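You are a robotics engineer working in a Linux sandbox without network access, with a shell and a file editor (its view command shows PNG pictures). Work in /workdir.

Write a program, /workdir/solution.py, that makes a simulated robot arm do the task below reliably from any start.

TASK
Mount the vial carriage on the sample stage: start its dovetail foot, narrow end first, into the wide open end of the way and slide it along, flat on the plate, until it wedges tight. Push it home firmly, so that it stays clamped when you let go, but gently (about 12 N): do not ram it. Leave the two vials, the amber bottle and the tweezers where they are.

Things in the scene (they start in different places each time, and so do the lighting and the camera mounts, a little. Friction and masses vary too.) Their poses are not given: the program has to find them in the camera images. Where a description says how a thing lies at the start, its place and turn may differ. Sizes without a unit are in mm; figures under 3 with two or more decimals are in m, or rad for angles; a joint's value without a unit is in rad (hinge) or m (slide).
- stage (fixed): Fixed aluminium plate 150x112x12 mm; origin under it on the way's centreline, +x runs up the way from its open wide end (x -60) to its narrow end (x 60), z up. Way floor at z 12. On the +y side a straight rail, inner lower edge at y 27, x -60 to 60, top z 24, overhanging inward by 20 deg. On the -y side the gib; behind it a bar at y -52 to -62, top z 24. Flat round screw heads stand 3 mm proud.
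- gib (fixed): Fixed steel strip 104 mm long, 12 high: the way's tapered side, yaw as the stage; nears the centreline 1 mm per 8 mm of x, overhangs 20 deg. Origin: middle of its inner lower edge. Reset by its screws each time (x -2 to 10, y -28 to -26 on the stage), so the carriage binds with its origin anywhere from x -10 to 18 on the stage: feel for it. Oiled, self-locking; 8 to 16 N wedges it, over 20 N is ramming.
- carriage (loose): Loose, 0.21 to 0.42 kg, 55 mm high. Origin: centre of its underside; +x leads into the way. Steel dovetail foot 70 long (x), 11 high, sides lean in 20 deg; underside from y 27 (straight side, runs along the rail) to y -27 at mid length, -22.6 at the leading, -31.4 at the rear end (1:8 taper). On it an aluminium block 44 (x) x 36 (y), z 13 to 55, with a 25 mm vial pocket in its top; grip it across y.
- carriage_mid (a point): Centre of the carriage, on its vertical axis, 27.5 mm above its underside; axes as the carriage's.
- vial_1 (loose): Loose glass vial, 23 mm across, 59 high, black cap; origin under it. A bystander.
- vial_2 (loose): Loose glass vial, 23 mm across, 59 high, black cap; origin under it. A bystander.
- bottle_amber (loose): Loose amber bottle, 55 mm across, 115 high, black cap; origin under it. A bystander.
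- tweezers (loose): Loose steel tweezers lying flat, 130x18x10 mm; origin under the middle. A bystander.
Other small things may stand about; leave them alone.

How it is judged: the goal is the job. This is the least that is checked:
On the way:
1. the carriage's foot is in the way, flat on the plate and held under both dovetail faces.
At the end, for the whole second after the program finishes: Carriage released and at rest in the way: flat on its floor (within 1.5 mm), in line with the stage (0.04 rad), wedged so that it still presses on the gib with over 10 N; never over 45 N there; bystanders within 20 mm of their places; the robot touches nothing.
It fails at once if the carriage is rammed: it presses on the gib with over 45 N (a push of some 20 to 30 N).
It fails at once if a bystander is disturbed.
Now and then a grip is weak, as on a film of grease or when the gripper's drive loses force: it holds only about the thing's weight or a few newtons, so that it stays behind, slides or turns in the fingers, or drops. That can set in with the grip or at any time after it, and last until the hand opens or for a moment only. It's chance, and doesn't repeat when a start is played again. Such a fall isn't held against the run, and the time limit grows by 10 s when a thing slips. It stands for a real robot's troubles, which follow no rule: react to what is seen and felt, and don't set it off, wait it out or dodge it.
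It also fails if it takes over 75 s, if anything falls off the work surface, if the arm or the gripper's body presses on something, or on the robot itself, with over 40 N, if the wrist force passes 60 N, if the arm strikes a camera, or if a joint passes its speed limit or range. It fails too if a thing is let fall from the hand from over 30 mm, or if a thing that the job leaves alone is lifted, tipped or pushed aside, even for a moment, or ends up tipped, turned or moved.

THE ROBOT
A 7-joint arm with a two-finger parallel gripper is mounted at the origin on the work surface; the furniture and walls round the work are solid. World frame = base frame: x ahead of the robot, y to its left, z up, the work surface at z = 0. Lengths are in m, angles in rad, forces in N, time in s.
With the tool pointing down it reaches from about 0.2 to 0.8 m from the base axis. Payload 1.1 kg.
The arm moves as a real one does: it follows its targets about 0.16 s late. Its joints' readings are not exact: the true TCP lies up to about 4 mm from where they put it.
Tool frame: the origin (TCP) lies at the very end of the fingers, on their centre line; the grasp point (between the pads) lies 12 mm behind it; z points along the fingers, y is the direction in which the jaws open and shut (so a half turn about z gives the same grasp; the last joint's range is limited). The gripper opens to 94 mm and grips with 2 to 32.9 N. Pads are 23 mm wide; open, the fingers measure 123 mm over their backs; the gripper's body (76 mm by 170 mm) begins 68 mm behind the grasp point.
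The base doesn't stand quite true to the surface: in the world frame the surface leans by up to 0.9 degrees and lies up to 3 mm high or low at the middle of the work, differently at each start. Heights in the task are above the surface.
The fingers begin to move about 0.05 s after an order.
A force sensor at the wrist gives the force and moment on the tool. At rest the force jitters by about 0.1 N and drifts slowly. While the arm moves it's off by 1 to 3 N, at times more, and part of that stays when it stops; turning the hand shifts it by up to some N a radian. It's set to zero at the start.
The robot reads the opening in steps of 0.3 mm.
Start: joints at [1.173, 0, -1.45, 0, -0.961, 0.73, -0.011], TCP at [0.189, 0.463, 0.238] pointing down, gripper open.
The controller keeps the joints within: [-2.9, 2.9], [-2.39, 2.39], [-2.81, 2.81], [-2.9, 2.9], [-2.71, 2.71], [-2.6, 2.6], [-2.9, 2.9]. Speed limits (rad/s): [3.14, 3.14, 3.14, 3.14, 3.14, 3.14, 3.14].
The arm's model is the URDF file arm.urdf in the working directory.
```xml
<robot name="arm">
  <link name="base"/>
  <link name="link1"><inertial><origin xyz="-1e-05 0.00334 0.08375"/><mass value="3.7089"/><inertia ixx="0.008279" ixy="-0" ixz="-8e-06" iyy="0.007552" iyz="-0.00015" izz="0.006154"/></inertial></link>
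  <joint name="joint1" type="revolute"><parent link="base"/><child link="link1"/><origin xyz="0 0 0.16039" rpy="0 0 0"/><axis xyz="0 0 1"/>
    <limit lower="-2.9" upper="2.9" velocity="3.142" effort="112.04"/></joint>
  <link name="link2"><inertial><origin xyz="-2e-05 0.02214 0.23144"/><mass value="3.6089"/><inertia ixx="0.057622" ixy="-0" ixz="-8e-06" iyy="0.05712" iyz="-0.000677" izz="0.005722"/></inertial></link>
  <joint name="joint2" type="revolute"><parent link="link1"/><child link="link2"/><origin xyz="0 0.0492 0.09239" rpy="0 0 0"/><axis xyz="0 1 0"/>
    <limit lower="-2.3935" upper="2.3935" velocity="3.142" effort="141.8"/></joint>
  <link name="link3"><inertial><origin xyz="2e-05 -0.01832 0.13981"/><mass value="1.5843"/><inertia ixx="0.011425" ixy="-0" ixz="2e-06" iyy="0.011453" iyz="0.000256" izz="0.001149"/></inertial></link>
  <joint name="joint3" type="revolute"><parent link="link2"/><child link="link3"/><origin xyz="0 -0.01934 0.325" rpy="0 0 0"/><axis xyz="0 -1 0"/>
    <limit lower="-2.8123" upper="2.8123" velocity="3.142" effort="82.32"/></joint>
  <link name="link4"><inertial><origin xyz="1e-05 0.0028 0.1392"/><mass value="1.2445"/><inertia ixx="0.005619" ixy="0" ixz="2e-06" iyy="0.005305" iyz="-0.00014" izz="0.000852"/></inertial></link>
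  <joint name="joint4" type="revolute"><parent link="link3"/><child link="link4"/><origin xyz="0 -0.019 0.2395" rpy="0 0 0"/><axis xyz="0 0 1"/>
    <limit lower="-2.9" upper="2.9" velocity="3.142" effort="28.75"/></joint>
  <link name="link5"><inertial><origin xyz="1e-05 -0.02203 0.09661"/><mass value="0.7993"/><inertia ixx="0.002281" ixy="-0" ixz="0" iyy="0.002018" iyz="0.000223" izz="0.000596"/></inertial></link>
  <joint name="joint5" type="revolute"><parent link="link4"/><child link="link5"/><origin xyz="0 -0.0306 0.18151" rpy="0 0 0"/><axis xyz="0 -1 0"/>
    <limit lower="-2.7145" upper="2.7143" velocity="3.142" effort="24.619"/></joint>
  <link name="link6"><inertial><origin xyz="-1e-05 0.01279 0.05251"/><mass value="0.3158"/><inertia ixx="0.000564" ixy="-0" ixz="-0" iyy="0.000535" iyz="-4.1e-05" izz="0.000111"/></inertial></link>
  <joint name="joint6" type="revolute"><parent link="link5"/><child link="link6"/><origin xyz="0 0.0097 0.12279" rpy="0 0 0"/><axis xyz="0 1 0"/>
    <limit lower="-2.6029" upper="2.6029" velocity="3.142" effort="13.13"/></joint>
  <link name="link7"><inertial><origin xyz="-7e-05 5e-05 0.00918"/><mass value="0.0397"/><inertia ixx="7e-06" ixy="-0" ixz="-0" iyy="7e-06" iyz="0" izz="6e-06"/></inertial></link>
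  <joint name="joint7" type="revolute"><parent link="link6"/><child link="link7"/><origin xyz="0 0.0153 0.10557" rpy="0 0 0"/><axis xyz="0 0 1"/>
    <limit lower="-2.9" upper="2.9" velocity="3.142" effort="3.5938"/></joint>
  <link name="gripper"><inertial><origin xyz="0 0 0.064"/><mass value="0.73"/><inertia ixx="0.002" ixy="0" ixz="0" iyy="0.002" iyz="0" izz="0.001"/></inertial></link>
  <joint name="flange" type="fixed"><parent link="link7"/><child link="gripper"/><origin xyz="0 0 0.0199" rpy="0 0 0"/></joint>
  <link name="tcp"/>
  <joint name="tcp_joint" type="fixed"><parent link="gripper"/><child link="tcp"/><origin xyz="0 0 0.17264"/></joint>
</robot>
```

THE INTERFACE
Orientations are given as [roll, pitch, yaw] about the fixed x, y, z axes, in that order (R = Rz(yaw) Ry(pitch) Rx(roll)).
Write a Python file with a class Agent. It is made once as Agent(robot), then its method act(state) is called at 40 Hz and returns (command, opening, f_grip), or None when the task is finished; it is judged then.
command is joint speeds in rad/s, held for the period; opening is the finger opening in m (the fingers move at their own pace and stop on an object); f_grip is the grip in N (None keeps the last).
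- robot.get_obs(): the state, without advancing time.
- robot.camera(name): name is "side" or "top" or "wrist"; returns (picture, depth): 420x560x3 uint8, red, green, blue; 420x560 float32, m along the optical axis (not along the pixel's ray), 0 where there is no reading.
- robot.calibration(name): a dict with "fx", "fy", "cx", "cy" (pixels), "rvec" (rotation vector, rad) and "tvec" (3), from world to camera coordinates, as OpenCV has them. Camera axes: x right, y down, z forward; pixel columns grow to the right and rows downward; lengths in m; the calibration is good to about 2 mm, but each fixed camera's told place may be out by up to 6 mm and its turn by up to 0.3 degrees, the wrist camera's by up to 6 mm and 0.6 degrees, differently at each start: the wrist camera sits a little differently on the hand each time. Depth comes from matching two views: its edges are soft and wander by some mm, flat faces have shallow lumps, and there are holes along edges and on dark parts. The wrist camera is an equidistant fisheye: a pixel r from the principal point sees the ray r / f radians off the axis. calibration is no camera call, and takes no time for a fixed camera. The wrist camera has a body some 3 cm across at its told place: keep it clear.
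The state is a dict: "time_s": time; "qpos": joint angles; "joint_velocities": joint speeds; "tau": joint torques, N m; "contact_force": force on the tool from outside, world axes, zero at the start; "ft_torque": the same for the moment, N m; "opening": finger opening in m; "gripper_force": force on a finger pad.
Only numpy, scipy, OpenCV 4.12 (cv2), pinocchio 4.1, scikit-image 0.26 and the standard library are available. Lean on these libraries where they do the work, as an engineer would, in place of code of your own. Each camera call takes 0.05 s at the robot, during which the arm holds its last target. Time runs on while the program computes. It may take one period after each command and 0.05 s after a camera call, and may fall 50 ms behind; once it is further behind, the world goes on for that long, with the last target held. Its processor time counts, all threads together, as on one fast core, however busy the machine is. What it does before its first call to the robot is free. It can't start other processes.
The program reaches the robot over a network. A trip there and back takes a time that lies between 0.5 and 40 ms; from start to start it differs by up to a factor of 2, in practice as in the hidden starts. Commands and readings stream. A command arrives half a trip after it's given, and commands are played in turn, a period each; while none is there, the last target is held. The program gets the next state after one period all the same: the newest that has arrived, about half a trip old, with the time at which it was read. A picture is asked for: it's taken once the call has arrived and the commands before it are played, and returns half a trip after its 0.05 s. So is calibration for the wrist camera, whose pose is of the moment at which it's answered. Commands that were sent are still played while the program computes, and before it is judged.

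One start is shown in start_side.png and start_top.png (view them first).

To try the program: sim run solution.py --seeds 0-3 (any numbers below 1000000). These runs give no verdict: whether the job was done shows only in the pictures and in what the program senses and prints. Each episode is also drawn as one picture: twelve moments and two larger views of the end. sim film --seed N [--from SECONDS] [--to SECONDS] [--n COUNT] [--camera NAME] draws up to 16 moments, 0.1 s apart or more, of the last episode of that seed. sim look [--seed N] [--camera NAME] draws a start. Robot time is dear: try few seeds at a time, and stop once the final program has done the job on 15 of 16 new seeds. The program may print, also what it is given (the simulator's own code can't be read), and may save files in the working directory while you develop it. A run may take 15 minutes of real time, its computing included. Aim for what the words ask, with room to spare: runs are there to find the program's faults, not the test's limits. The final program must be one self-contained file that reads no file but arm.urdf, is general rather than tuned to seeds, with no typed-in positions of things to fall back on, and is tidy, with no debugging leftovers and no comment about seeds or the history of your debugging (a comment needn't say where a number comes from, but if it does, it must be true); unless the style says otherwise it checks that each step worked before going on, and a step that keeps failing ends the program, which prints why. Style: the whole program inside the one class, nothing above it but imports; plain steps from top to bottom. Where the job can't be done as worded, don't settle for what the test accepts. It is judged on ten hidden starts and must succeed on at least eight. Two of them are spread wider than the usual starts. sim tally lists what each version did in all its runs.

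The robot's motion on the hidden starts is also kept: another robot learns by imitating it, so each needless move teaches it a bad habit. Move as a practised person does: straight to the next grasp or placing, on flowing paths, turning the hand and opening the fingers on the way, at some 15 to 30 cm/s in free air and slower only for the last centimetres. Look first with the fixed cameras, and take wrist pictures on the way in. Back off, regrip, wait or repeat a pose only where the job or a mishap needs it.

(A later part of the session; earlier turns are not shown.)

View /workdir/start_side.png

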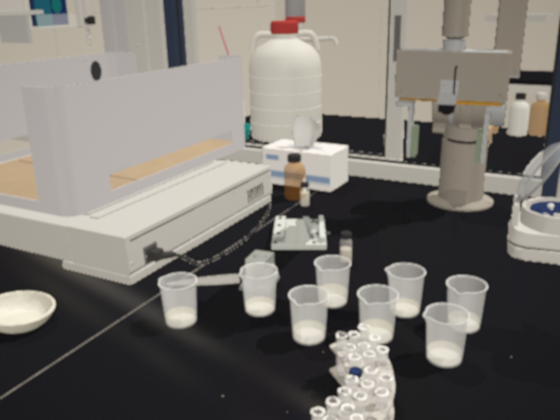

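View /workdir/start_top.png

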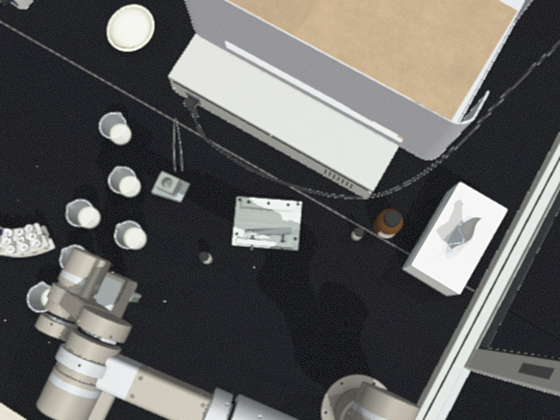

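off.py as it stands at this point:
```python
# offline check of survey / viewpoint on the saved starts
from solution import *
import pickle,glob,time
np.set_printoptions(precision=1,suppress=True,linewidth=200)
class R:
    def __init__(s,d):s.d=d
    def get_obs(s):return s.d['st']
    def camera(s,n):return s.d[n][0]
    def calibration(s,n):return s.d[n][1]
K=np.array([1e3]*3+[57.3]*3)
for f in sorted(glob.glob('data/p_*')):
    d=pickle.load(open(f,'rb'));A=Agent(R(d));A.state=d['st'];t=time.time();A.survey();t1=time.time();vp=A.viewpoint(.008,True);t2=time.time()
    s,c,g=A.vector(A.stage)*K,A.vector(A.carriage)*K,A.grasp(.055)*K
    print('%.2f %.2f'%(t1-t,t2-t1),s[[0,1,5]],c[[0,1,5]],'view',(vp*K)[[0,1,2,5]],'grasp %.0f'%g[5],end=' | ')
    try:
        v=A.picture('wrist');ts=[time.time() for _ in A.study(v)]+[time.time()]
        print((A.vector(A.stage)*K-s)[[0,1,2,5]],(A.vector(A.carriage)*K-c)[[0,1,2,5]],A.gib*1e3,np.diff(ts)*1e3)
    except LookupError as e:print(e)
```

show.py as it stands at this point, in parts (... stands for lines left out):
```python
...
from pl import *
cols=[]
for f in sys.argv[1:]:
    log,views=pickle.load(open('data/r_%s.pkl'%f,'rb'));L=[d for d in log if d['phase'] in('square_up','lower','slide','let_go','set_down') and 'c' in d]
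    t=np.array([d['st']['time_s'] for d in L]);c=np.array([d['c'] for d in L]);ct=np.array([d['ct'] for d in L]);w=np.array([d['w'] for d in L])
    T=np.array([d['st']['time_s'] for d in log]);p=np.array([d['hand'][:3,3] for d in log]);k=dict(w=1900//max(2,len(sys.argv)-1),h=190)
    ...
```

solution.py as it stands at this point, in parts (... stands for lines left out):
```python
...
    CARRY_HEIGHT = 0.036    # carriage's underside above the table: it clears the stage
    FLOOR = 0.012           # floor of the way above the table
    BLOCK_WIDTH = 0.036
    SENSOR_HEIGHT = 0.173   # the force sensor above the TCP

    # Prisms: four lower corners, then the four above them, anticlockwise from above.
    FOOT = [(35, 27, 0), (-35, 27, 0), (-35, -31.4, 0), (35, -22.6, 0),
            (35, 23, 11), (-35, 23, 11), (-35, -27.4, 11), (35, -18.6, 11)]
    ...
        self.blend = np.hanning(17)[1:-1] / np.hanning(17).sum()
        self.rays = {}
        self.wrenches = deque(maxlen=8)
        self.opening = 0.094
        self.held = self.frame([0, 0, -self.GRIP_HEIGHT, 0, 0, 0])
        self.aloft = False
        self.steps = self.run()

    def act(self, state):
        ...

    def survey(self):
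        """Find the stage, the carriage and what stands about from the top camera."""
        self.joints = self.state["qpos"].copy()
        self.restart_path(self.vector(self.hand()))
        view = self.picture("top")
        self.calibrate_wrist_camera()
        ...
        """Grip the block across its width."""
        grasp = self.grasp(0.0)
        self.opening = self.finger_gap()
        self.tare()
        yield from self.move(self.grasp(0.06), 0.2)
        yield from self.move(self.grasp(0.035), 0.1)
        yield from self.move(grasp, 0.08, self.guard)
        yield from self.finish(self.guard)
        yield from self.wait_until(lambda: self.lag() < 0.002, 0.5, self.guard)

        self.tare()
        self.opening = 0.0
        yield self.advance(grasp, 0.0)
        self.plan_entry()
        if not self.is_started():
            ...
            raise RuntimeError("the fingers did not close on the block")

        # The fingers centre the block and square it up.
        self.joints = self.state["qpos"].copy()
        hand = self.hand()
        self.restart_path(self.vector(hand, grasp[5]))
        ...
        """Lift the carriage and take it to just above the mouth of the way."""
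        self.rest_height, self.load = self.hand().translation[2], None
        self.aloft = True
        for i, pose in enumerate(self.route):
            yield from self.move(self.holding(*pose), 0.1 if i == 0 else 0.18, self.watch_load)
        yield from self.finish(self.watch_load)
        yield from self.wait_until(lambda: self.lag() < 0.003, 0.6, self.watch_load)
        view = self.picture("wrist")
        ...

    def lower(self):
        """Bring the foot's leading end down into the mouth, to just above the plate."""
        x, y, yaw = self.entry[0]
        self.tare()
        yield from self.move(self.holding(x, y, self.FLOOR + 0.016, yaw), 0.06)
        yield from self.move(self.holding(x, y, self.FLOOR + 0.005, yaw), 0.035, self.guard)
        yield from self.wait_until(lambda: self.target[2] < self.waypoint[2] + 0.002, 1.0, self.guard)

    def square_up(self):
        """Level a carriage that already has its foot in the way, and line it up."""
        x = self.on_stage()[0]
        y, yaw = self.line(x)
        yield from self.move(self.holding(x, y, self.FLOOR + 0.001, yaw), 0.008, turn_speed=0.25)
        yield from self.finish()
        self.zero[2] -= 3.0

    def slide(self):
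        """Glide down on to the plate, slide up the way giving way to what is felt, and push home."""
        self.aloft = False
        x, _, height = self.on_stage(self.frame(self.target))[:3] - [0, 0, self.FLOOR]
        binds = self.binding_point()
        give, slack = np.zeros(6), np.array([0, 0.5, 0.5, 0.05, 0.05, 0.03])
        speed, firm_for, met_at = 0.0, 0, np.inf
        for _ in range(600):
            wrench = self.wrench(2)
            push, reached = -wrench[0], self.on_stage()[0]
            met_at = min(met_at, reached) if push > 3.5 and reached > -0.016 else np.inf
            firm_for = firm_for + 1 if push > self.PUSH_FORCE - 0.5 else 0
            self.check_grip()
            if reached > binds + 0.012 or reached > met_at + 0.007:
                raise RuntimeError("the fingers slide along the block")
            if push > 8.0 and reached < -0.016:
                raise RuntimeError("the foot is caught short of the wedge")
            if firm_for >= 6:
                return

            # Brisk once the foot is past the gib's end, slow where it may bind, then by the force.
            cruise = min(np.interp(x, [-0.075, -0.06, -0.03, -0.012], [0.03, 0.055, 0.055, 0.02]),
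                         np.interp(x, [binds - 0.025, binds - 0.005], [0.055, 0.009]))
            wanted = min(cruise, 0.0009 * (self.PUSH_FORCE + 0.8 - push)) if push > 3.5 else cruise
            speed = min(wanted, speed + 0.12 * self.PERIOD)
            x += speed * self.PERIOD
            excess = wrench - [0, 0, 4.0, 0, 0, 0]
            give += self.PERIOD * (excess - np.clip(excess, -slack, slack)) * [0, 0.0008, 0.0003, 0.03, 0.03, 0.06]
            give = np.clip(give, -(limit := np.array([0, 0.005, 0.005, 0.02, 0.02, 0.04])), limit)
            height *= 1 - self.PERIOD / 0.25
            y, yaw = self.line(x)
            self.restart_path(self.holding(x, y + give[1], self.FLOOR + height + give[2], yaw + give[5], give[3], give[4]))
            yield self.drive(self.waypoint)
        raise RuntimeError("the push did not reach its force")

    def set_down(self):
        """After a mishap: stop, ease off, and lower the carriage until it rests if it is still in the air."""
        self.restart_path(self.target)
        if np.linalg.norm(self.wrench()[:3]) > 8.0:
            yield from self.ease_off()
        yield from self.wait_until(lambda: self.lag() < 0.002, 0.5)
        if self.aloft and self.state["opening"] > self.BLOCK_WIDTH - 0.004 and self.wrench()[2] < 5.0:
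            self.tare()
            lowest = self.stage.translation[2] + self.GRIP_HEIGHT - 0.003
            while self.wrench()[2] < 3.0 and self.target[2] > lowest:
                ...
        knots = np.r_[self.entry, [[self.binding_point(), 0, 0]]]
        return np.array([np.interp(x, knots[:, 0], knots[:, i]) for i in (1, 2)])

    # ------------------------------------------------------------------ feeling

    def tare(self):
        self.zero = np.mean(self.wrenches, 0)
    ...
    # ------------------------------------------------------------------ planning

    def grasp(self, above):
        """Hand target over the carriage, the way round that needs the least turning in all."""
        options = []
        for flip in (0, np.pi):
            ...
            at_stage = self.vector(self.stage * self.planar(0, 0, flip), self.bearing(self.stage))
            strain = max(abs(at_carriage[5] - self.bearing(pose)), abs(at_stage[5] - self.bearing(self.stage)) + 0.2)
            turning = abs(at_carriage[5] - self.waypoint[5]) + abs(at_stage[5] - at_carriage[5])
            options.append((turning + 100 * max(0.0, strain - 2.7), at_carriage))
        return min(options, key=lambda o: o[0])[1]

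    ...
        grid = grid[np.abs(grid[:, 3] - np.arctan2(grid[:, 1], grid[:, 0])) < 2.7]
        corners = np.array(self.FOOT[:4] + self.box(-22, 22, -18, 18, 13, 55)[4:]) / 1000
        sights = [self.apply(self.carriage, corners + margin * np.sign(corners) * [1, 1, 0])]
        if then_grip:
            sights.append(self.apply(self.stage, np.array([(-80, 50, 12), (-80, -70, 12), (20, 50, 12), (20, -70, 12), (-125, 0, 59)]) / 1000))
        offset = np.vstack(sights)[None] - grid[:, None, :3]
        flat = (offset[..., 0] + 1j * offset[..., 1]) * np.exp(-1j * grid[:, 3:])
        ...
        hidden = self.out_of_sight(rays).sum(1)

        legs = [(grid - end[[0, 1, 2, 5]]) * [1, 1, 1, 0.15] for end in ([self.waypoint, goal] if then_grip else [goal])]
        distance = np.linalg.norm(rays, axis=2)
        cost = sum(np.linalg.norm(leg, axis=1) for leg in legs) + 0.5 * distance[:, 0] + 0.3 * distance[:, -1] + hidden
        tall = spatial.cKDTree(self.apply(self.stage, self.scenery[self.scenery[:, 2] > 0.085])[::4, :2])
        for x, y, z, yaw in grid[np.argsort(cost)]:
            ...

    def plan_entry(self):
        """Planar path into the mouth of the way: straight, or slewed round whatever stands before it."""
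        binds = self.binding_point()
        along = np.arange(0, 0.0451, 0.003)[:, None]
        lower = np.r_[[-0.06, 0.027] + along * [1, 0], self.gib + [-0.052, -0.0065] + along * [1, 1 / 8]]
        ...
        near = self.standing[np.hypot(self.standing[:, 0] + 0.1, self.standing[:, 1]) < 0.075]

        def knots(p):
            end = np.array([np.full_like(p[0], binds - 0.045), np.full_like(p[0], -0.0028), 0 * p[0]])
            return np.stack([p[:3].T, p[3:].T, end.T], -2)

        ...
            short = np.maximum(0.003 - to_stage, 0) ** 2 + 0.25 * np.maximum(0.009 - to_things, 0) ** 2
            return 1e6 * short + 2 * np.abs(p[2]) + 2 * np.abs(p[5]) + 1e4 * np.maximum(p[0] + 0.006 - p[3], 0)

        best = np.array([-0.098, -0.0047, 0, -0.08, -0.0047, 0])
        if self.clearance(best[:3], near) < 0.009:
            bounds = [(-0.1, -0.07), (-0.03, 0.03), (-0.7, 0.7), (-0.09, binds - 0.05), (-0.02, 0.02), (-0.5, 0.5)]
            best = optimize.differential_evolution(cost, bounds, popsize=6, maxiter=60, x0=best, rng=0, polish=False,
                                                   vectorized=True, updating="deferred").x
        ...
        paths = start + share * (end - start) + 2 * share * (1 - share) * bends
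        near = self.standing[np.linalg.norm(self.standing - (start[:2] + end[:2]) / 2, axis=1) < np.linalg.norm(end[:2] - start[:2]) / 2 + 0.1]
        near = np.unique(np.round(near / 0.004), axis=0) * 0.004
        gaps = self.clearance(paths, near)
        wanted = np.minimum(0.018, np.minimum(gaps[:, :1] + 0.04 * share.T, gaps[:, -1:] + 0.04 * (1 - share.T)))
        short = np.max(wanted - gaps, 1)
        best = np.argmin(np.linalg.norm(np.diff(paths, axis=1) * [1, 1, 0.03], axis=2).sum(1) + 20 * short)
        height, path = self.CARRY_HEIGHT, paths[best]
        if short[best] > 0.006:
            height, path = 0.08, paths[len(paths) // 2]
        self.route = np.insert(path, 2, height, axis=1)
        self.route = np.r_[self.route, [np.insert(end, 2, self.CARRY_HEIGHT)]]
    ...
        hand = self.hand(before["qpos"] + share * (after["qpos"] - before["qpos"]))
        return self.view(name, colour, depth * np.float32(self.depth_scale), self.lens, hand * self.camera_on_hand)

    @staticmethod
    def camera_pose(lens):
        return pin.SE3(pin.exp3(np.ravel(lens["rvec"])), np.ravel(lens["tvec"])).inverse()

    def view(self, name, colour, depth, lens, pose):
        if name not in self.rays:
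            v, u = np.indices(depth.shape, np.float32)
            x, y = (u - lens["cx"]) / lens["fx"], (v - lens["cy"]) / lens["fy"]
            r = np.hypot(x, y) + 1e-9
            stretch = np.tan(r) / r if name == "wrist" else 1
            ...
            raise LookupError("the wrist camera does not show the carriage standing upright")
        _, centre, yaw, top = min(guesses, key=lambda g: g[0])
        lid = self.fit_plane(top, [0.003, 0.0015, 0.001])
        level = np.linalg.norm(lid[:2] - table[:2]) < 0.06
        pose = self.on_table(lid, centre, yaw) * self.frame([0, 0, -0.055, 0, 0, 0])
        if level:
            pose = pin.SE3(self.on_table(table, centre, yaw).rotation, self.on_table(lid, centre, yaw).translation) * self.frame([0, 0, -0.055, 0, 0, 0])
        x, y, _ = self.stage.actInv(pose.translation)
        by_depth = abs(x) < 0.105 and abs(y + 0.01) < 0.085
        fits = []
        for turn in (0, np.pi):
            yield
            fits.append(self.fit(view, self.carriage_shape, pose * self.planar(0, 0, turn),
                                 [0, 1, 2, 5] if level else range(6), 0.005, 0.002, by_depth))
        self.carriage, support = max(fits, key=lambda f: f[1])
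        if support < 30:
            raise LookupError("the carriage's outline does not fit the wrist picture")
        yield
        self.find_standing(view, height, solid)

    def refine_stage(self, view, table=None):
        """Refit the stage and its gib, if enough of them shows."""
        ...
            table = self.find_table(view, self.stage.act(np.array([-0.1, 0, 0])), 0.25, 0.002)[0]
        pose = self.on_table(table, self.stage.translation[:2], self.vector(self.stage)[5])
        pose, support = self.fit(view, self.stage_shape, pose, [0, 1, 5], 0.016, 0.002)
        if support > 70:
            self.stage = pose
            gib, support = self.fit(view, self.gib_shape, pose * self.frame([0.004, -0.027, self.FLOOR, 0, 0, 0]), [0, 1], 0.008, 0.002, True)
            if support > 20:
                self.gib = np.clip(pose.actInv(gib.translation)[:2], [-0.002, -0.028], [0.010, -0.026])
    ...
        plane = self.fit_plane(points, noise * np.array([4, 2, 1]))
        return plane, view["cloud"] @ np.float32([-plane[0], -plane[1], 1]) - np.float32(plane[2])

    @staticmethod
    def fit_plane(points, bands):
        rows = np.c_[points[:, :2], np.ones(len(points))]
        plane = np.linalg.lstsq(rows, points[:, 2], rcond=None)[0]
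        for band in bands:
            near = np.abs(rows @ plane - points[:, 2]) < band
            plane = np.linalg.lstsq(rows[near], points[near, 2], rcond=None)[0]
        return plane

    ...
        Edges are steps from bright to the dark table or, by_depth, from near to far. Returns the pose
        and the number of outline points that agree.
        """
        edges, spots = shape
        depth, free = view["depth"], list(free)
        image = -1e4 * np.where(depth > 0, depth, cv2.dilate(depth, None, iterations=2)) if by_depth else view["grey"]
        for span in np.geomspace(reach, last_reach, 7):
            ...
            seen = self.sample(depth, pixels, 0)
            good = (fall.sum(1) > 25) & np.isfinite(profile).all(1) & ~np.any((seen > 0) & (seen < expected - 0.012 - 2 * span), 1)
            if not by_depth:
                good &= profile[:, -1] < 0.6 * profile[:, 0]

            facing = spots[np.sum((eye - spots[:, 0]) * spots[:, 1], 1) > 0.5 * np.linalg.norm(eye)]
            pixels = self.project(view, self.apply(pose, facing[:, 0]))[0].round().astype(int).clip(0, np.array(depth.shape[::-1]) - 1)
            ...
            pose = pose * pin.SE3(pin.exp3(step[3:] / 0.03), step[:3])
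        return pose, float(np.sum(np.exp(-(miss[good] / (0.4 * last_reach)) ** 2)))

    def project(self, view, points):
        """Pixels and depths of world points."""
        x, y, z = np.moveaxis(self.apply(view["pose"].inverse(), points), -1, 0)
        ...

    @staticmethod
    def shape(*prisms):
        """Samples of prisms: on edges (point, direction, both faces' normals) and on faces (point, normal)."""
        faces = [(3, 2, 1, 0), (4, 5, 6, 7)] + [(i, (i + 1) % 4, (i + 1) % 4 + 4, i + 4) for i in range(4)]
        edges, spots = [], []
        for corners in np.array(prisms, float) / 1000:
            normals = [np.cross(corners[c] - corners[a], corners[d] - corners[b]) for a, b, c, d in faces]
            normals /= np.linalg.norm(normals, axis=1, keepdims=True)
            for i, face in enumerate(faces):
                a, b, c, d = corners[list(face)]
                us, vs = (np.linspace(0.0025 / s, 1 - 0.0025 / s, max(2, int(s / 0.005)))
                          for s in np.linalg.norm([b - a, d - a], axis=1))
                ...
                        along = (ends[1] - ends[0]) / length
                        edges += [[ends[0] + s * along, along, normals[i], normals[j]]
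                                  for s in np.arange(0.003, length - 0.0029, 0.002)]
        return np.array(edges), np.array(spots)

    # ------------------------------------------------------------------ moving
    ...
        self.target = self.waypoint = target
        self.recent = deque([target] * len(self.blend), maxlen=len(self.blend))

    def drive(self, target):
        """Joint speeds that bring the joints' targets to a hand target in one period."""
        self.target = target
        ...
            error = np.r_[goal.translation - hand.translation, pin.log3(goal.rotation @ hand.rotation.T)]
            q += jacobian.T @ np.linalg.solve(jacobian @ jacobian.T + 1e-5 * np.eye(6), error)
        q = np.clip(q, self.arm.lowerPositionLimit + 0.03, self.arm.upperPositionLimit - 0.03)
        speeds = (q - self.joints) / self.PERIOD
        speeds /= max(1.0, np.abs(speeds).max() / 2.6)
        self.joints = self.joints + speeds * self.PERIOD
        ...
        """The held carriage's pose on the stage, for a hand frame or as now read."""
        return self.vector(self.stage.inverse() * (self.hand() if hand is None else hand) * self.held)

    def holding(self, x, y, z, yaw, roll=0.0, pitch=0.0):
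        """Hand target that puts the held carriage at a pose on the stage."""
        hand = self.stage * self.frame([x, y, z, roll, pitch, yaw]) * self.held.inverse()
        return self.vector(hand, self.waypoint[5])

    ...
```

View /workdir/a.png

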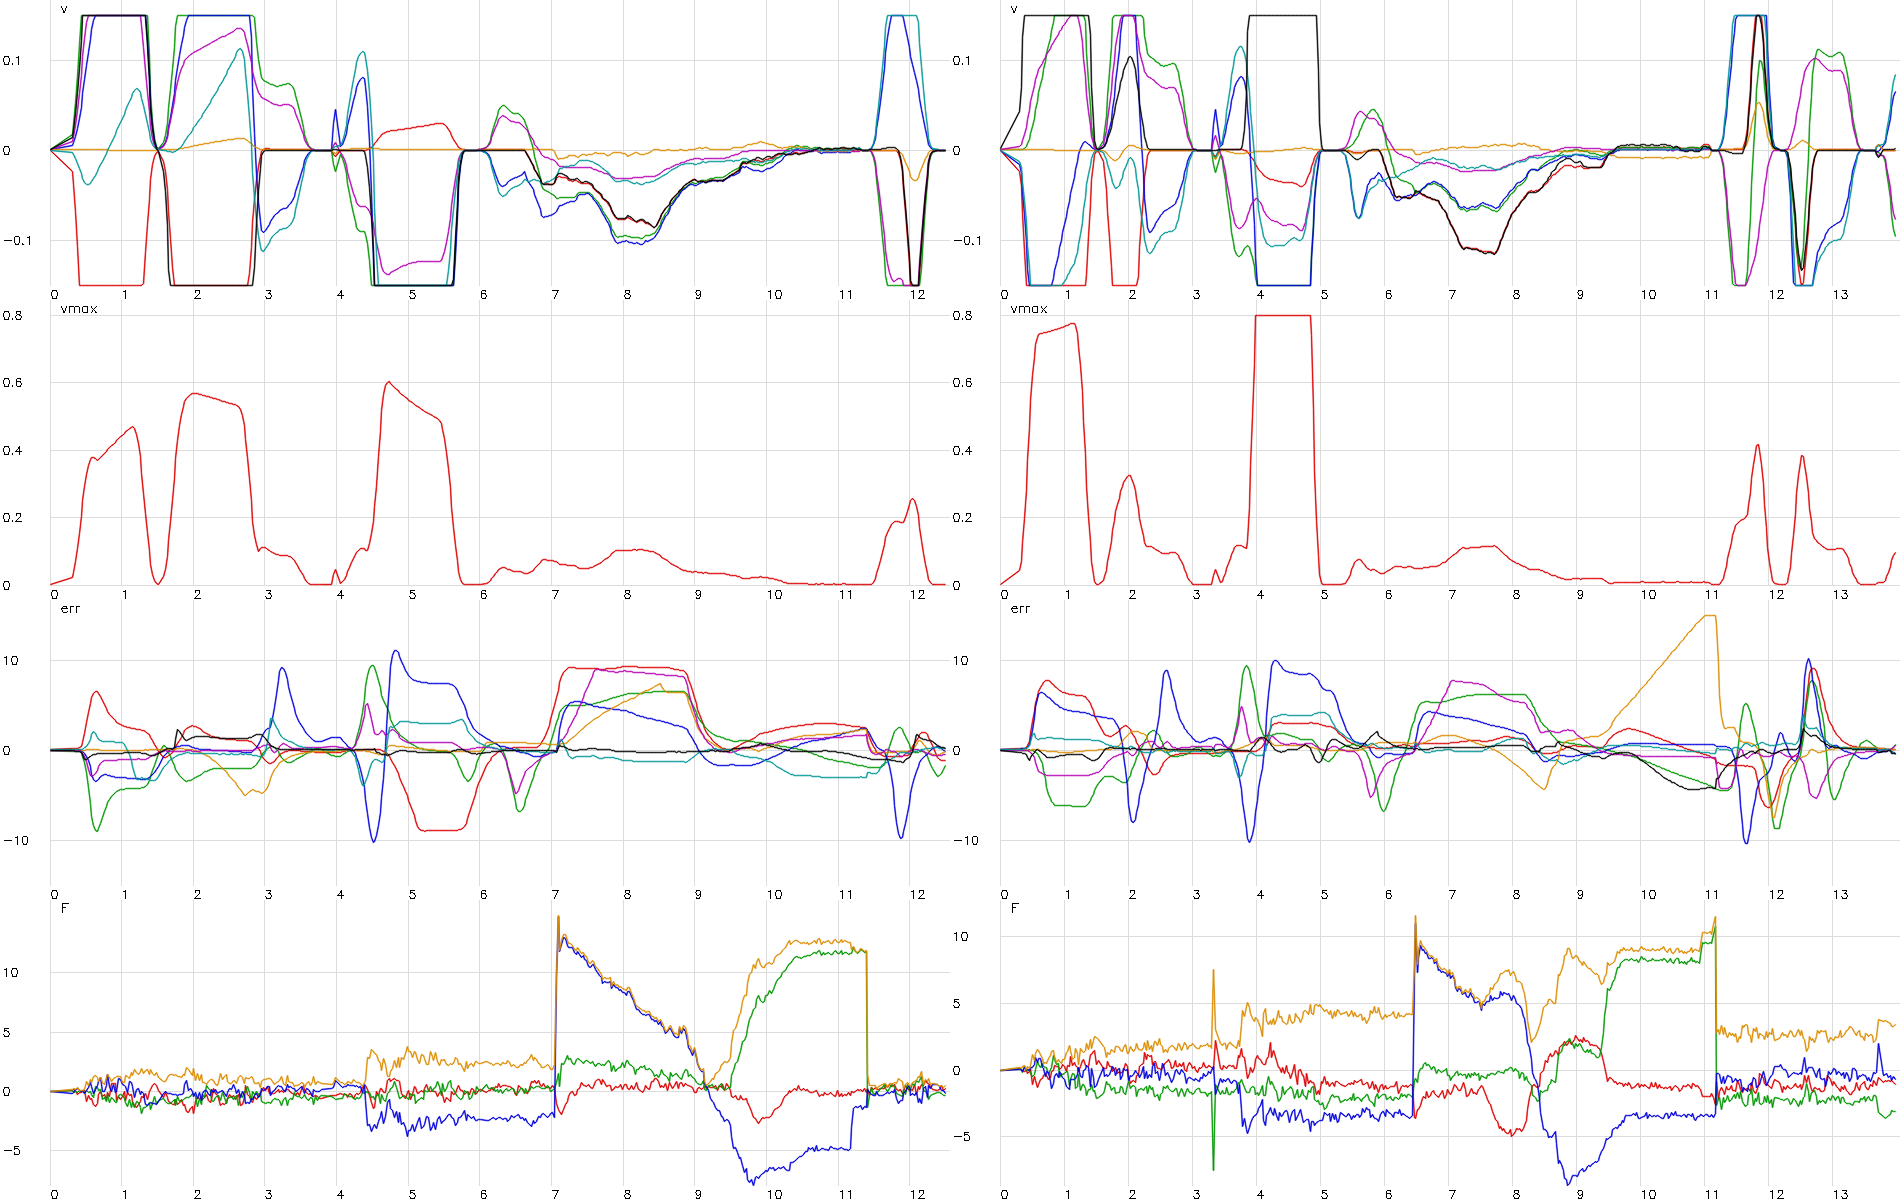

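```bash
cd /workdir; cat > ed.py <<'E'
s=open('solution.py').read()
def rep(a,b,new):
    global s
    i=s.index(a);j=s.index(b,i);s=s[:i]+new+s[j:]
def sub(a,b):
    global s
    assert s.count(a)==1,(a,s.count(a));s=s.replace(a,b)
def save():open('solution.py','w').write(s)
E
python - <<'E'
from ed import *
sub("# the force sensor above the TCP\n","# the force sensor above the TCP\n    SLACK = np.array([0.010, 0.0085, 0.009, 0, 0.0055, 0.002, 0])   # target travel lost to friction when a joint reverses\n")
sub("        self.aloft = False\n        self.steps","        self.aloft = False\n        self.zero = np.zeros(6)\n        self.friction_side, self.lead = np.zeros(7), np.zeros(7)\n        self.steps")
rep("        speeds = (q - self.joints) / self.PERIOD","    def hand(",'''        step = q - self.joints
        step /= max(1.0, np.abs(step).max() / (2.5 * self.PERIOD))
        self.joints = self.joints + step

        # A joint that reverses is led through its friction. At low speed the servo takes that over.
        side = np.clip(self.friction_side + step / 0.0005, -1, 1)
        lead = self.lead * (1 - self.PERIOD / 0.22 * (np.abs(step).max() < 0.3 * self.PERIOD))
        lead += self.SLACK * (side - self.friction_side) / 2 * (not pressing)
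        speeds = (step + lead - self.lead) / self.PERIOD
        self.friction_side, self.lead = side, lead
        return speeds

''')
sub("def drive(self, target):","def drive(self, target, pressing=False):")
sub('self.joints = self.state["qpos"].copy()\n        hand = self.hand()','self.joints = self.state["qpos"].copy()\n        hand = self.hand()')
rep("    def slide(self","    def set_down",'''    def slide(self):
        """Glide down on to the plate, slide up the way giving way to what is felt, and push home."""
        self.aloft = False
        x, _, height = self.on_stage(self.frame(self.target))[:3] - [0, 0, self.FLOOR]
        binds = self.binding_point()
        aside, sunk, turned, speed = 0.0, 0.0, 0.0, 0.0
        catches, firm_for, met_at = 0, 0, np.inf
        for _ in range(600):
            drag, side_force, support, _, _, twist = self.wrench(2)
            push, reached = -drag, self.on_stage()[0]
            met_at = min(met_at, reached) if push > 4.0 and reached > -0.016 else np.inf
            firm_for = firm_for + 1 if push > self.PUSH_FORCE else 0
            self.check_grip()
            if firm_for >= 5:
                return
            if reached > binds + 0.013 or reached > met_at + 0.008:
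                raise RuntimeError("the fingers slide along the block")
            if push > 7.0 and reached < -0.016:
                catches += 1
                if catches > 3:
                    raise RuntimeError("the foot keeps catching short of the wedge")
                print("A corner of the foot caught: stepping it aside.")
                x, aside, speed = reached - 0.002, aside - 0.002 * np.sign(twist), 0.0
                yield from self.move(self.in_line(x, aside, height - sunk, turned), 0.1)
                yield from self.finish()
                yield from self.wait_until(lambda: self.wrench()[0] > -4.0, 0.5)
                continue

            # Brisk once the foot is past the gib's end, slow where it may bind, then by the force.
            cruise = min(np.interp(x, [-0.08, -0.065, -0.03, -0.012], [0.028, 0.055, 0.055, 0.02]),
                         np.interp(x, [binds - 0.025, binds - 0.005], [0.055, 0.009]))
            wanted = min(cruise, 0.0009 * (self.PUSH_FORCE + 2.0 - push)) if push > 4.0 else cruise
            speed = min(wanted, speed + 0.12 * self.PERIOD)
            x += speed * self.PERIOD
            aside = np.clip(aside + 0.0008 * self.excess(side_force, -0.7, 0.7) * self.PERIOD, -0.007, 0.007)
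            turned = np.clip(turned + 0.06 * self.excess(twist, -0.04, 0.04) * self.PERIOD, -0.04, 0.04)
            sunk = np.clip(sunk - 0.0004 * self.excess(support, 3.5, 10.0) * self.PERIOD, -0.02, 0.005)
            height *= 1 - self.PERIOD / 0.35
            self.restart_path(self.in_line(x, aside, height - sunk, turned))
            yield self.drive(self.waypoint, pressing=max(push, support) > 3.0)
        raise RuntimeError("the push did not reach its force")

''')
sub('''        x = self.on_stage()[0]
        y, yaw = self.line(x)
        yield from self.move(self.holding(x, y, self.FLOOR + 0.001, yaw), 0.008, turn_speed=0.25)
        yield from self.finish()
        self.zero[2] -= 3.0
''','''        self.zero[2] -= 3.0     # the tare was taken without the carriage's weight
        yield from self.move(self.in_line(self.on_stage()[0], 0.0, 0.0005, 0.0), 0.008, turn_speed=0.25)
        yield from self.finish()
''')
sub('''    # ------------------------------------------------------------------ feeling
''','''    def in_line(self, x, aside, above, turned):
        """Hand target for a place along the way, with offsets from the planned line."""
        y, yaw = self.line(x)
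        return self.holding(x, y + aside, self.FLOOR + above, yaw + turned)

    # ------------------------------------------------------------------ feeling

    @staticmethod
    def excess(value, low, high):
        return value - np.clip(value, low, high)
''')
sub('''        x, y, yaw = self.entry[0]
        self.tare()
        yield from self.move(self.holding(x, y, self.FLOOR + 0.016, yaw), 0.06)
        yield from self.move(self.holding(x, y, self.FLOOR + 0.005, yaw), 0.035, self.guard)
''','''        self.tare()
        yield from self.move(self.in_line(self.entry[0, 0], 0.0, 0.016, 0.0), 0.06)
        yield from self.move(self.in_line(self.entry[0, 0], 0.0, 0.004, 0.0), 0.035, self.guard)
''')
sub("self.waypoint[2] + 0.002, 1.0","self.waypoint[2] + 0.0015, 1.0")
sub("def holding(self, x, y, z, yaw, roll=0.0, pitch=0.0):","def holding(self, x, y, z, yaw):")
sub("[x, y, z, roll, pitch, yaw]) * self.held.inverse()","[x, y, z, 0, 0, yaw]) * self.held.inverse()")
sub('''        for i, pose in enumerate(self.route):
            yield from self.move(self.holding(*pose), 0.1 if i == 0 else 0.18, self.watch_load)
''','''        on_table = self.on_stage()[2] < 0.004
        yield from self.move(self.holding(*self.route[0]), 0.1 if on_table else 0.015, self.watch_load)
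        for pose in self.route[1:]:
            yield from self.move(self.holding(*pose), 0.18, self.watch_load)
''')
# entry
sub("end = np.array([np.full_like(p[0], binds - 0.045), np.full_like(p[0], -0.0028), 0 * p[0]])","end = np.multiply.outer([-0.048, -0.0025, 0], np.ones_like(p[0]))")
sub("[-0.098, -0.0047, 0, -0.08, -0.0047, 0]","[-0.099, -0.006, 0, -0.082, -0.0052, 0]")
sub("(-0.09, binds - 0.05)","(-0.09, -0.055)")
sub('''        binds = self.binding_point()
        along =''','''        along =''')
# grasp choice and viewpoint
sub('''"""Hand target over the carriage, the way round that needs the least turning in all."""''','''"""Hand target over the carriage. The camera leads, to see the way, unless that takes much more turning."""''')
sub("options.append((turning + 100 *","options.append((turning + (2.5 if flip and not self.stage_seen else 0) + 100 *")
sub("        self.aloft = False\n        self.zero","        self.aloft = self.stage_seen = False\n        self.zero")
sub('''        if then_grip:
            sights.append(''','''        trailing = np.cos(goal[5] - self.vector(self.carriage)[5]) < 0
        crowded = self.clearance(np.array([-0.099, -0.006, 0]), self.standing) < 0.02
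        if then_grip and (trailing or crowded):
            sights.append(''')
sub("+ 0.5 * distance[:, 0] + 0.3 * distance[:, -1] + hidden","+ 0.4 * (distance[:, 0] + distance[:, -1]) + hidden")
sub("distance = np.linalg.norm(rays, axis=2)","distance = np.linalg.norm(rays * [1.5, 1.5, 1], axis=2)")
sub("> 0.82) |","> 0.78) |")
# study
rep("        level = np.linalg.norm(lid","        if support < 30:",'''        level = np.linalg.norm(lid[:2] - table[:2]) < 0.06
        if level:
            lid = table + [0, 0, (lid - table) @ np.r_[centre, 1]]
        pose = self.on_table(lid, centre, yaw) * self.frame([0, 0, -0.055, 0, 0, 0])

        # On the dark table its outline tells its ends apart. On the stage it faces as it last did.
        raised = pose.translation[2] - table @ np.r_[pose.translation[:2], 1] > 0.004
        facing = pose.rotation[:, 0] @ self.carriage.rotation[:, 0] > 0
        fits = []
        for turn in [0 if facing else np.pi] if raised else [0, np.pi]:
            yield
            fits.append(self.fit(view, self.carriage_shape, pose * self.planar(0, 0, turn),
                                 [0, 1, 2, 5] if level else range(6), 0.005, 0.002, by_depth=raised))
        carriage, support = max(fits, key=lambda f: f[1])
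''')
sub('''        yield
        self.find_standing''','''        if not self.stage_seen and not self.has_gripped:
            shifted = (self.stage.translation + carriage.translation - self.carriage.translation)[:2]
            self.stage = self.on_table(table, shifted, self.vector(self.stage)[5])
        self.carriage = carriage
        yield
        self.find_standing''')
sub("self.aloft = self.stage_seen = False","self.aloft = self.stage_seen = self.has_gripped = False")
sub("        self.opening = 0.0\n","        self.opening, self.has_gripped = 0.0, True\n")
sub("(2.5 if flip and not self.stage_seen else 0)","(2.5 if flip and not self.has_gripped else 0)")
sub("        if support > 70:\n            self.stage = pose\n","        if support > 90:\n            self.stage, self.stage_seen = pose, True\n")
# silhouette test
sub("        edges, spots = shape\n","        edges, spots, walls = shape\n")
sub('''                good &= profile[:, -1] < 0.6 * profile[:, 0]
''','''                good &= (profile[:, -1] < 0.6 * profile[:, 0]) & ~self.blocked(walls, eye, rim[:, 0] + 0.0003 * out)
''')
sub('''    def project(self''','''    @staticmethod
    def blocked(walls, eye, points):
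        """Which lines of sight through points pass through a prism of a shape."""
        rate = np.einsum("ik,pwk->ipw", points - eye, walls[..., :3])
        crossing = (walls[..., 3] - walls[..., :3] @ eye) / rate
        return np.any(np.where(rate < 0, crossing, -np.inf).max(2) < np.where(rate > 0, crossing, np.inf).min(2), 1)

    def project(self''')
sub('''"""Samples of prisms: on edges (point, direction, both faces' normals) and on faces (point, normal)."""''','''"""Prisms as edge samples (point, direction, both normals), face samples (point, normal) and planes."""''')
sub("        edges, spots = [], []\n","        edges, spots, walls = [], [], []\n")
sub("            for i, face in enumerate(faces):\n","            walls.append([np.r_[normal, normal @ corners[face[0]]] for normal, face in zip(normals, faces)])\n            for i, face in enumerate(faces):\n")
sub("return np.array(edges), np.array(spots)","return np.array(edges), np.array(spots), np.array(walls)")
sub('''        gaps = self.clearance(paths, near)
''','''        straight = paths[len(paths) // 2]
        if self.clearance(straight, near).min() > 0.018:
            paths = straight[None]
        gaps = self.clearance(paths, near)
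''')
sub("0.08, paths[len(paths) // 2]","0.08, straight")
save()
E
cat > re.py.txt <<'E'
E
rm re.py.txt; cat > refit.py <<'E'
import pickle,sys
from solution import *
np.set_printoptions(precision=1,suppress=True,linewidth=200)
A=Agent(None);K=np.array([1e3]*3+[57.3]*3)
for f in sys.argv[1:]:
  log,views=pickle.load(open('data/r_%s.pkl'%f,'rb'));ref=pin.SE3(log[-1]['stage']);print(f)
  for i,v in enumerate(views):
    if v['name']=='top' or v['phase']=='pick':continue
    w=A.view('wrist',cv2.cvtColor(v['grey'],cv2.COLOR_GRAY2RGB),v['depth'],v['lens'],pin.SE3(v['pose']))
    A.stage=pin.SE3(v['stage']);A.gib=np.zeros(2);table=A.find_table(w,A.stage.act(np.array([-.1,0,0])),.25,.002)[0]
    p,sup=A.fit(w,A.stage_shape,A.on_table(table,A.stage.translation[:2],A.vector(A.stage)[5]),[0,1,5],.016,.002)
    g,s2=A.fit(w,A.gib_shape,p*A.frame([.004,-.027,.012,0,0,0]),[0,1],.008,.002,True);g=p.actInv(g.translation)[:2]*1e3
    n=pin.SE3((views[i+1] if i+1<len(views) else log[-1])['stage']);m=A.planar(-.06,0)
    print('  ',v['phase'],'eye',ref.actInv(w['pose'].translation)*1e3,'mouth new',(A.vector((ref*m).inverse()*p*m)*K)[[0,1,2,5]],'was',(A.vector((ref*m).inverse()*n*m)*K)[[0,1,2,5]],'sup %.0f'%sup,'gib',g,'%.0f bind %.1f'%(s2,g[0]-8*(g[1]+27)))
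E
python refit.py 1543 1544 1630 1627 1628;  OMP_NUM_THREADS=1 python off.py | cut -c1-160
```

```text
1543
   look eye [-202.    48.   285.5] mouth new [-0.9  0.4 -0.7 -0. ] was [-0.9  0.8 -0.7 -0.1] sup 190 gib [  4.2 -27.1] 52 bind 4.8
   carry eye [-178.9    7.   215.2] mouth new [-0.7 -1.2 -0.5  1.4] was [-0.9  0.8 -0.7 -0.1] sup 0 gib [  4. -27.] 0 bind 4.0
   look eye [-59.4   1.1 264.9] mouth new [ 0.  -0.5 -0.  -0. ] was [-0. -0. -0.  0.] sup 169 gib [  2.2 -27.7] 53 bind 8.1
1544
   look eye [-298.3  -28.7  304.2] mouth new [-0.3  0.5 -1.  -0. ] was [-0.3  1.  -1.  -0.1] sup 146 gib [  6.8 -27.2] 42 bind 8.4
   carry eye [-182.3    2.9  216.6] mouth new [ 0.9 -0.2 -0.7 -0.4] was [-0.3  1.  -1.  -0.1] sup 3 gib [  4. -27.] 0 bind 4.0
   look eye [-63.7   7.  266.2] mouth new [ 0.  -0.6  0.  -0. ] was [0. 0. 0. 0.] sup 221 gib [  6.1 -27.1] 49 bind 7.3
1630
   look eye [-298.3  -28.2  304.2] mouth new [-0.3  1.  -1.  -0. ] was [-0.3  1.2 -1.  -0.1] sup 144 gib [  6.6 -26.8] 51 bind 5.4
   carry eye [-182.3    3.2  216.6] mouth new [ 0.7  0.4 -0.7 -0.1] was [-0.3  1.2 -1.  -0.1] sup 3 gib [  4. -27.] 0 bind 4.0
   look eye [-64.5   6.9 266. ] mouth new [ 0.  -0.1  0.  -0. ] was [-0. -0. -0.  0.] sup 225 gib [  7.1 -26.8] 41 bind 5.8
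1627
   look eye [-192.9   56.7  274.8] mouth new [-1.2 -0.2 -1.7  0. ] was [-1.1 -0.2 -1.7 -0.1] sup 201 gib [  0.1 -26.8] 57 bind -1.5
   carry eye [-21.5  -6.3 213. ] mouth new [-0.1 -0.3 -1.4  0. ] was [-0.2 -0.3 -1.4  0.1] sup 209 gib [ -0.5 -27.2] 76 bind 1.2
   look eye [ 68.7   3.4 266.5] mouth new [ 0.5 -0.1 -0.7 -0. ] was [ 0.6 -0.1 -0.7 -0. ] sup 161 gib [ -2.2 -27.9] 38 bind 4.7
   look eye [ 12.2   8.  271.7] mouth new [-0.6 -0.4 -0.8  0. ] was [-0.6 -0.4 -0.8  0. ] sup 302 gib [ -1.2 -27.8] 51 bind 5.2
   look eye [ 33.6  51.6 271.6] mouth new [ 0.7  0.  -1.4  0.1] was [ 0.7 -0.2 -1.4  0.1] sup 217 gib [ -0.6 -27.8] 36 bind 5.5
   look eye [ 66.    0.7 266.7] mouth new [-0.  0. -0.  0.] was [-0.  0.  0.  0.] sup 167 gib [ -0.8 -27.4] 38 bind 2.6
1628
   look eye [-217.9 -184.4  280.9] mouth new [ 4.6  0.7 -1.4 -0.1] was [ 4.6  4.7 -1.4 -0.3] sup 106 gib [  2.  -26.2] 31 bind -4.6
   carry eye [-173.1    5.7  220.9] mouth new [ 4.6  4.7 -0.6 -0.3] was [ 4.6  4.7 -1.4 -0.3] sup 0 gib [  4. -27.] 0 bind 4.0
   look eye [-82.8  24.5 280.7] mouth new [-0.1  0.1 -0.3 -0.1] was [-0.1 -0.  -0.3 -0.1] sup 117 gib [  6.2 -27.5] 41 bind 10.4
   look eye [-11.4  83.1 281. ] mouth new [ 0.9  0.6  0.2 -0. ] was [ 0.9  0.5  0.2 -0. ] sup 186 gib [  6.2 -26.8] 25 bind 4.8
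   look eye [-42.9   8.  272.1] mouth new [ 0. -0. -0.  0.] was [0. 0. 0. 0.] sup 228 gib [  4.8 -27.8] 34 bind 11.5
0.13 0.07 [ 408.9  200.5 -104. ] [532.1 333.3  40.9] view [357.2 357.4 124.4  32.3] grasp 41 | [-3.1  7.1 -0.1  0.6] [-5.6  8.4 -0.   1.5] [  8.7 -26.4] [ 2.5 2
0.15 0.06 [406.5 193.9 -74.5] [ 407.4  366.8 -176. ] view [333.6 366.6 122.3  12.6] grasp 4 | [ 4.2 -0.  -0.7  0.5] [ 2.8 -0.6 -1.2  0.8] [  4.6 -26.8] [ 2.7 30
0.13 0.04 [397.3 199.6 -86. ] [439.2 362.3  -0.9] view [387.9 362.2 117.8   7.7] grasp -1 | [ 0.2 11.5  0.4  0.6] [-0.6 10.1  1.4 -0. ] [  1.4 -27.6] [ 3.2 28.6
0.14 0.06 [ 430.9  229.  -101.6] [ 592.5  406.  -128.1] view [392.2 480.1 152.6  34.8] grasp 52 | the wrist camera does not show the carriage standing upright
0.13 0.03 [ 428.   233.4 -102.1] [393.2 411.6 -59.8] view [344.2 411.8 115.2 -25.4] grasp -60 | [ 3.2  3.7  8.6 -0. ] [3.2 3.7 8.5 1.6] [ -2. -26.] [ 2.2 19.6  
0.14 0.04 [407.8 215.8 -95.5] [446.6 344.8 -14.4] view [396.7 368.7 119.3   2.8] grasp -14 | [1.6 1.3 1.8 0.6] [0.6 5.7 1.9 0.5] [ -2.  -26.8] [ 2.9 33.8  3.9 1
0.14 0.04 [412.  142.1 -92.4] [391.6 322.6   6.4] view [342.1 347.7 129.3  15. ] grasp 6 | [ 0.9 -0.6 -5.7  0.3] [-0.1  7.  -4.6  0.5] [  1.9 -26. ] [ 2.7 29.8 
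0.15 0.05 [406.3 186.8 -79.2] [444.2 368.6 -65.7] view [369.6 368.6 114.2 -31.3] grasp -66 | [-0.2  7.7  5.9  0.1] [-2.2  6.2  6.4  0.9] [  7.4 -28. ] [ 2.7 35.
0.13 0.07 [418.4 236.9 -97. ] [ 426.2  412.9 -110.7] view [325.3 386.7 128.8  43.5] grasp 69 | [-0.7  1.  -6.1  0.5] [-2.3  6.4 -5.7  1.5] [ -2.  -26.4] [ 2.3 3
0.15 0.04 [385.3 243.6 -94.6] [401.4 375.8 -14.2] view [352.1 376.4 123.3   3. ] grasp -14 | [-6.4 -1.  -2.7  0.7] [-6.3  2.6 -2.5  0.1] [  3.6 -27.1] [ 2.9 31.
0.11 0.05 [418.3 179.8 -99.8] [427.6 327.8 168.4] view [353.4 352.  121.3   5.6] grasp -12 | [-0.   4.4  1.5  0.5] [-1.6  3.3  1.3  0.8] [  6.8 -26.7] [ 2.1 27.
0.14 0.04 [338.2 297.9 -98.7] [463.4 349.6 -22.4] view [412.4 374.9 110.1  -5.2] grasp -22 | [-1.9 -1.7 10.9  0.5] [-3.3  1.3 10.3  0.6] [ -2. -26.] [ 2.7 33.7 
0.15 0.03 [ 382.4  199.4 -103.4] [470.5 379.4 -70.4] view [420.2 404.9 113.2 -44.6] grasp -70 | [8.6 7.7 4.7 0.5] [6.  7.  5.9 2.5] [  0.7 -26.4] [ 2.7 28.5  4.
0.13 0.02 [426.7 181.6 -96.2] [384.5 348.6 -86.2] view [335.  373.2 117.3 -51.8] grasp -86 | [-4.5  4.8  3.9  0.7] [-6.7  3.   4.6  1.2] [  1.9 -26. ] [ 2.7 28.
0.13 0.04 [417.  152.4 -77. ] [493.8 312.2  33.6] view [443.3 312.6 129.3  33.6] grasp 34 | [ 4.4 -0.6 -8.4  0.4] [ 4.5  0.3 -8.8  0.4] [  5.4 -27.1] [ 2.2 30.6
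0.15 0.03 [ 417.2  180.  -102.8] [470.8 316.7 -62.3] view [420.7 340.6 121.1 -36.5] grasp -62 | [ 1.1 -2.3 -2.8  0.5] [ 0.6  2.8 -3.   0.9] [ -2. -28.] [ 3.  30
0.14 0.04 [409.6 191.1 -86.1] [487.9 390.9 -70.4] view [412.9 391.7 126.1 -36. ] grasp -70 | [ 2.2 10.4 -2.3  0. ] [ 2.2 10.4 -1.8  1.6] [ -2. -26.] [ 2.8 24.7 
0.13 0.07 [381.2 220.7 -92.9] [534.  428.5  75.9] view [334.  477.5 184.7  32.9] grasp 76 | the carriage's outline does not fit the wrist picture
0.14 0.04 [ 440.6  244.6 -101.8] [553.3 419.5 123.2] view [552.3 394.2 114.1 114.6] grasp 123 | [-3.2  0.7  9.2  0.4] [-5.2  0.3  9.4  0.4] [  9.  -27.2] [ 2.6 
0.13 0.04 [ 421.4  182.8 -102.3] [500.8 361.7  -8. ] view [450.  385.8 117.    0.6] grasp -8 | [-2.7 -1.8  3.9  0.3] [-3.7 -3.   3.8  0.4] [  5.4 -26.2] [ 2.3 3
```

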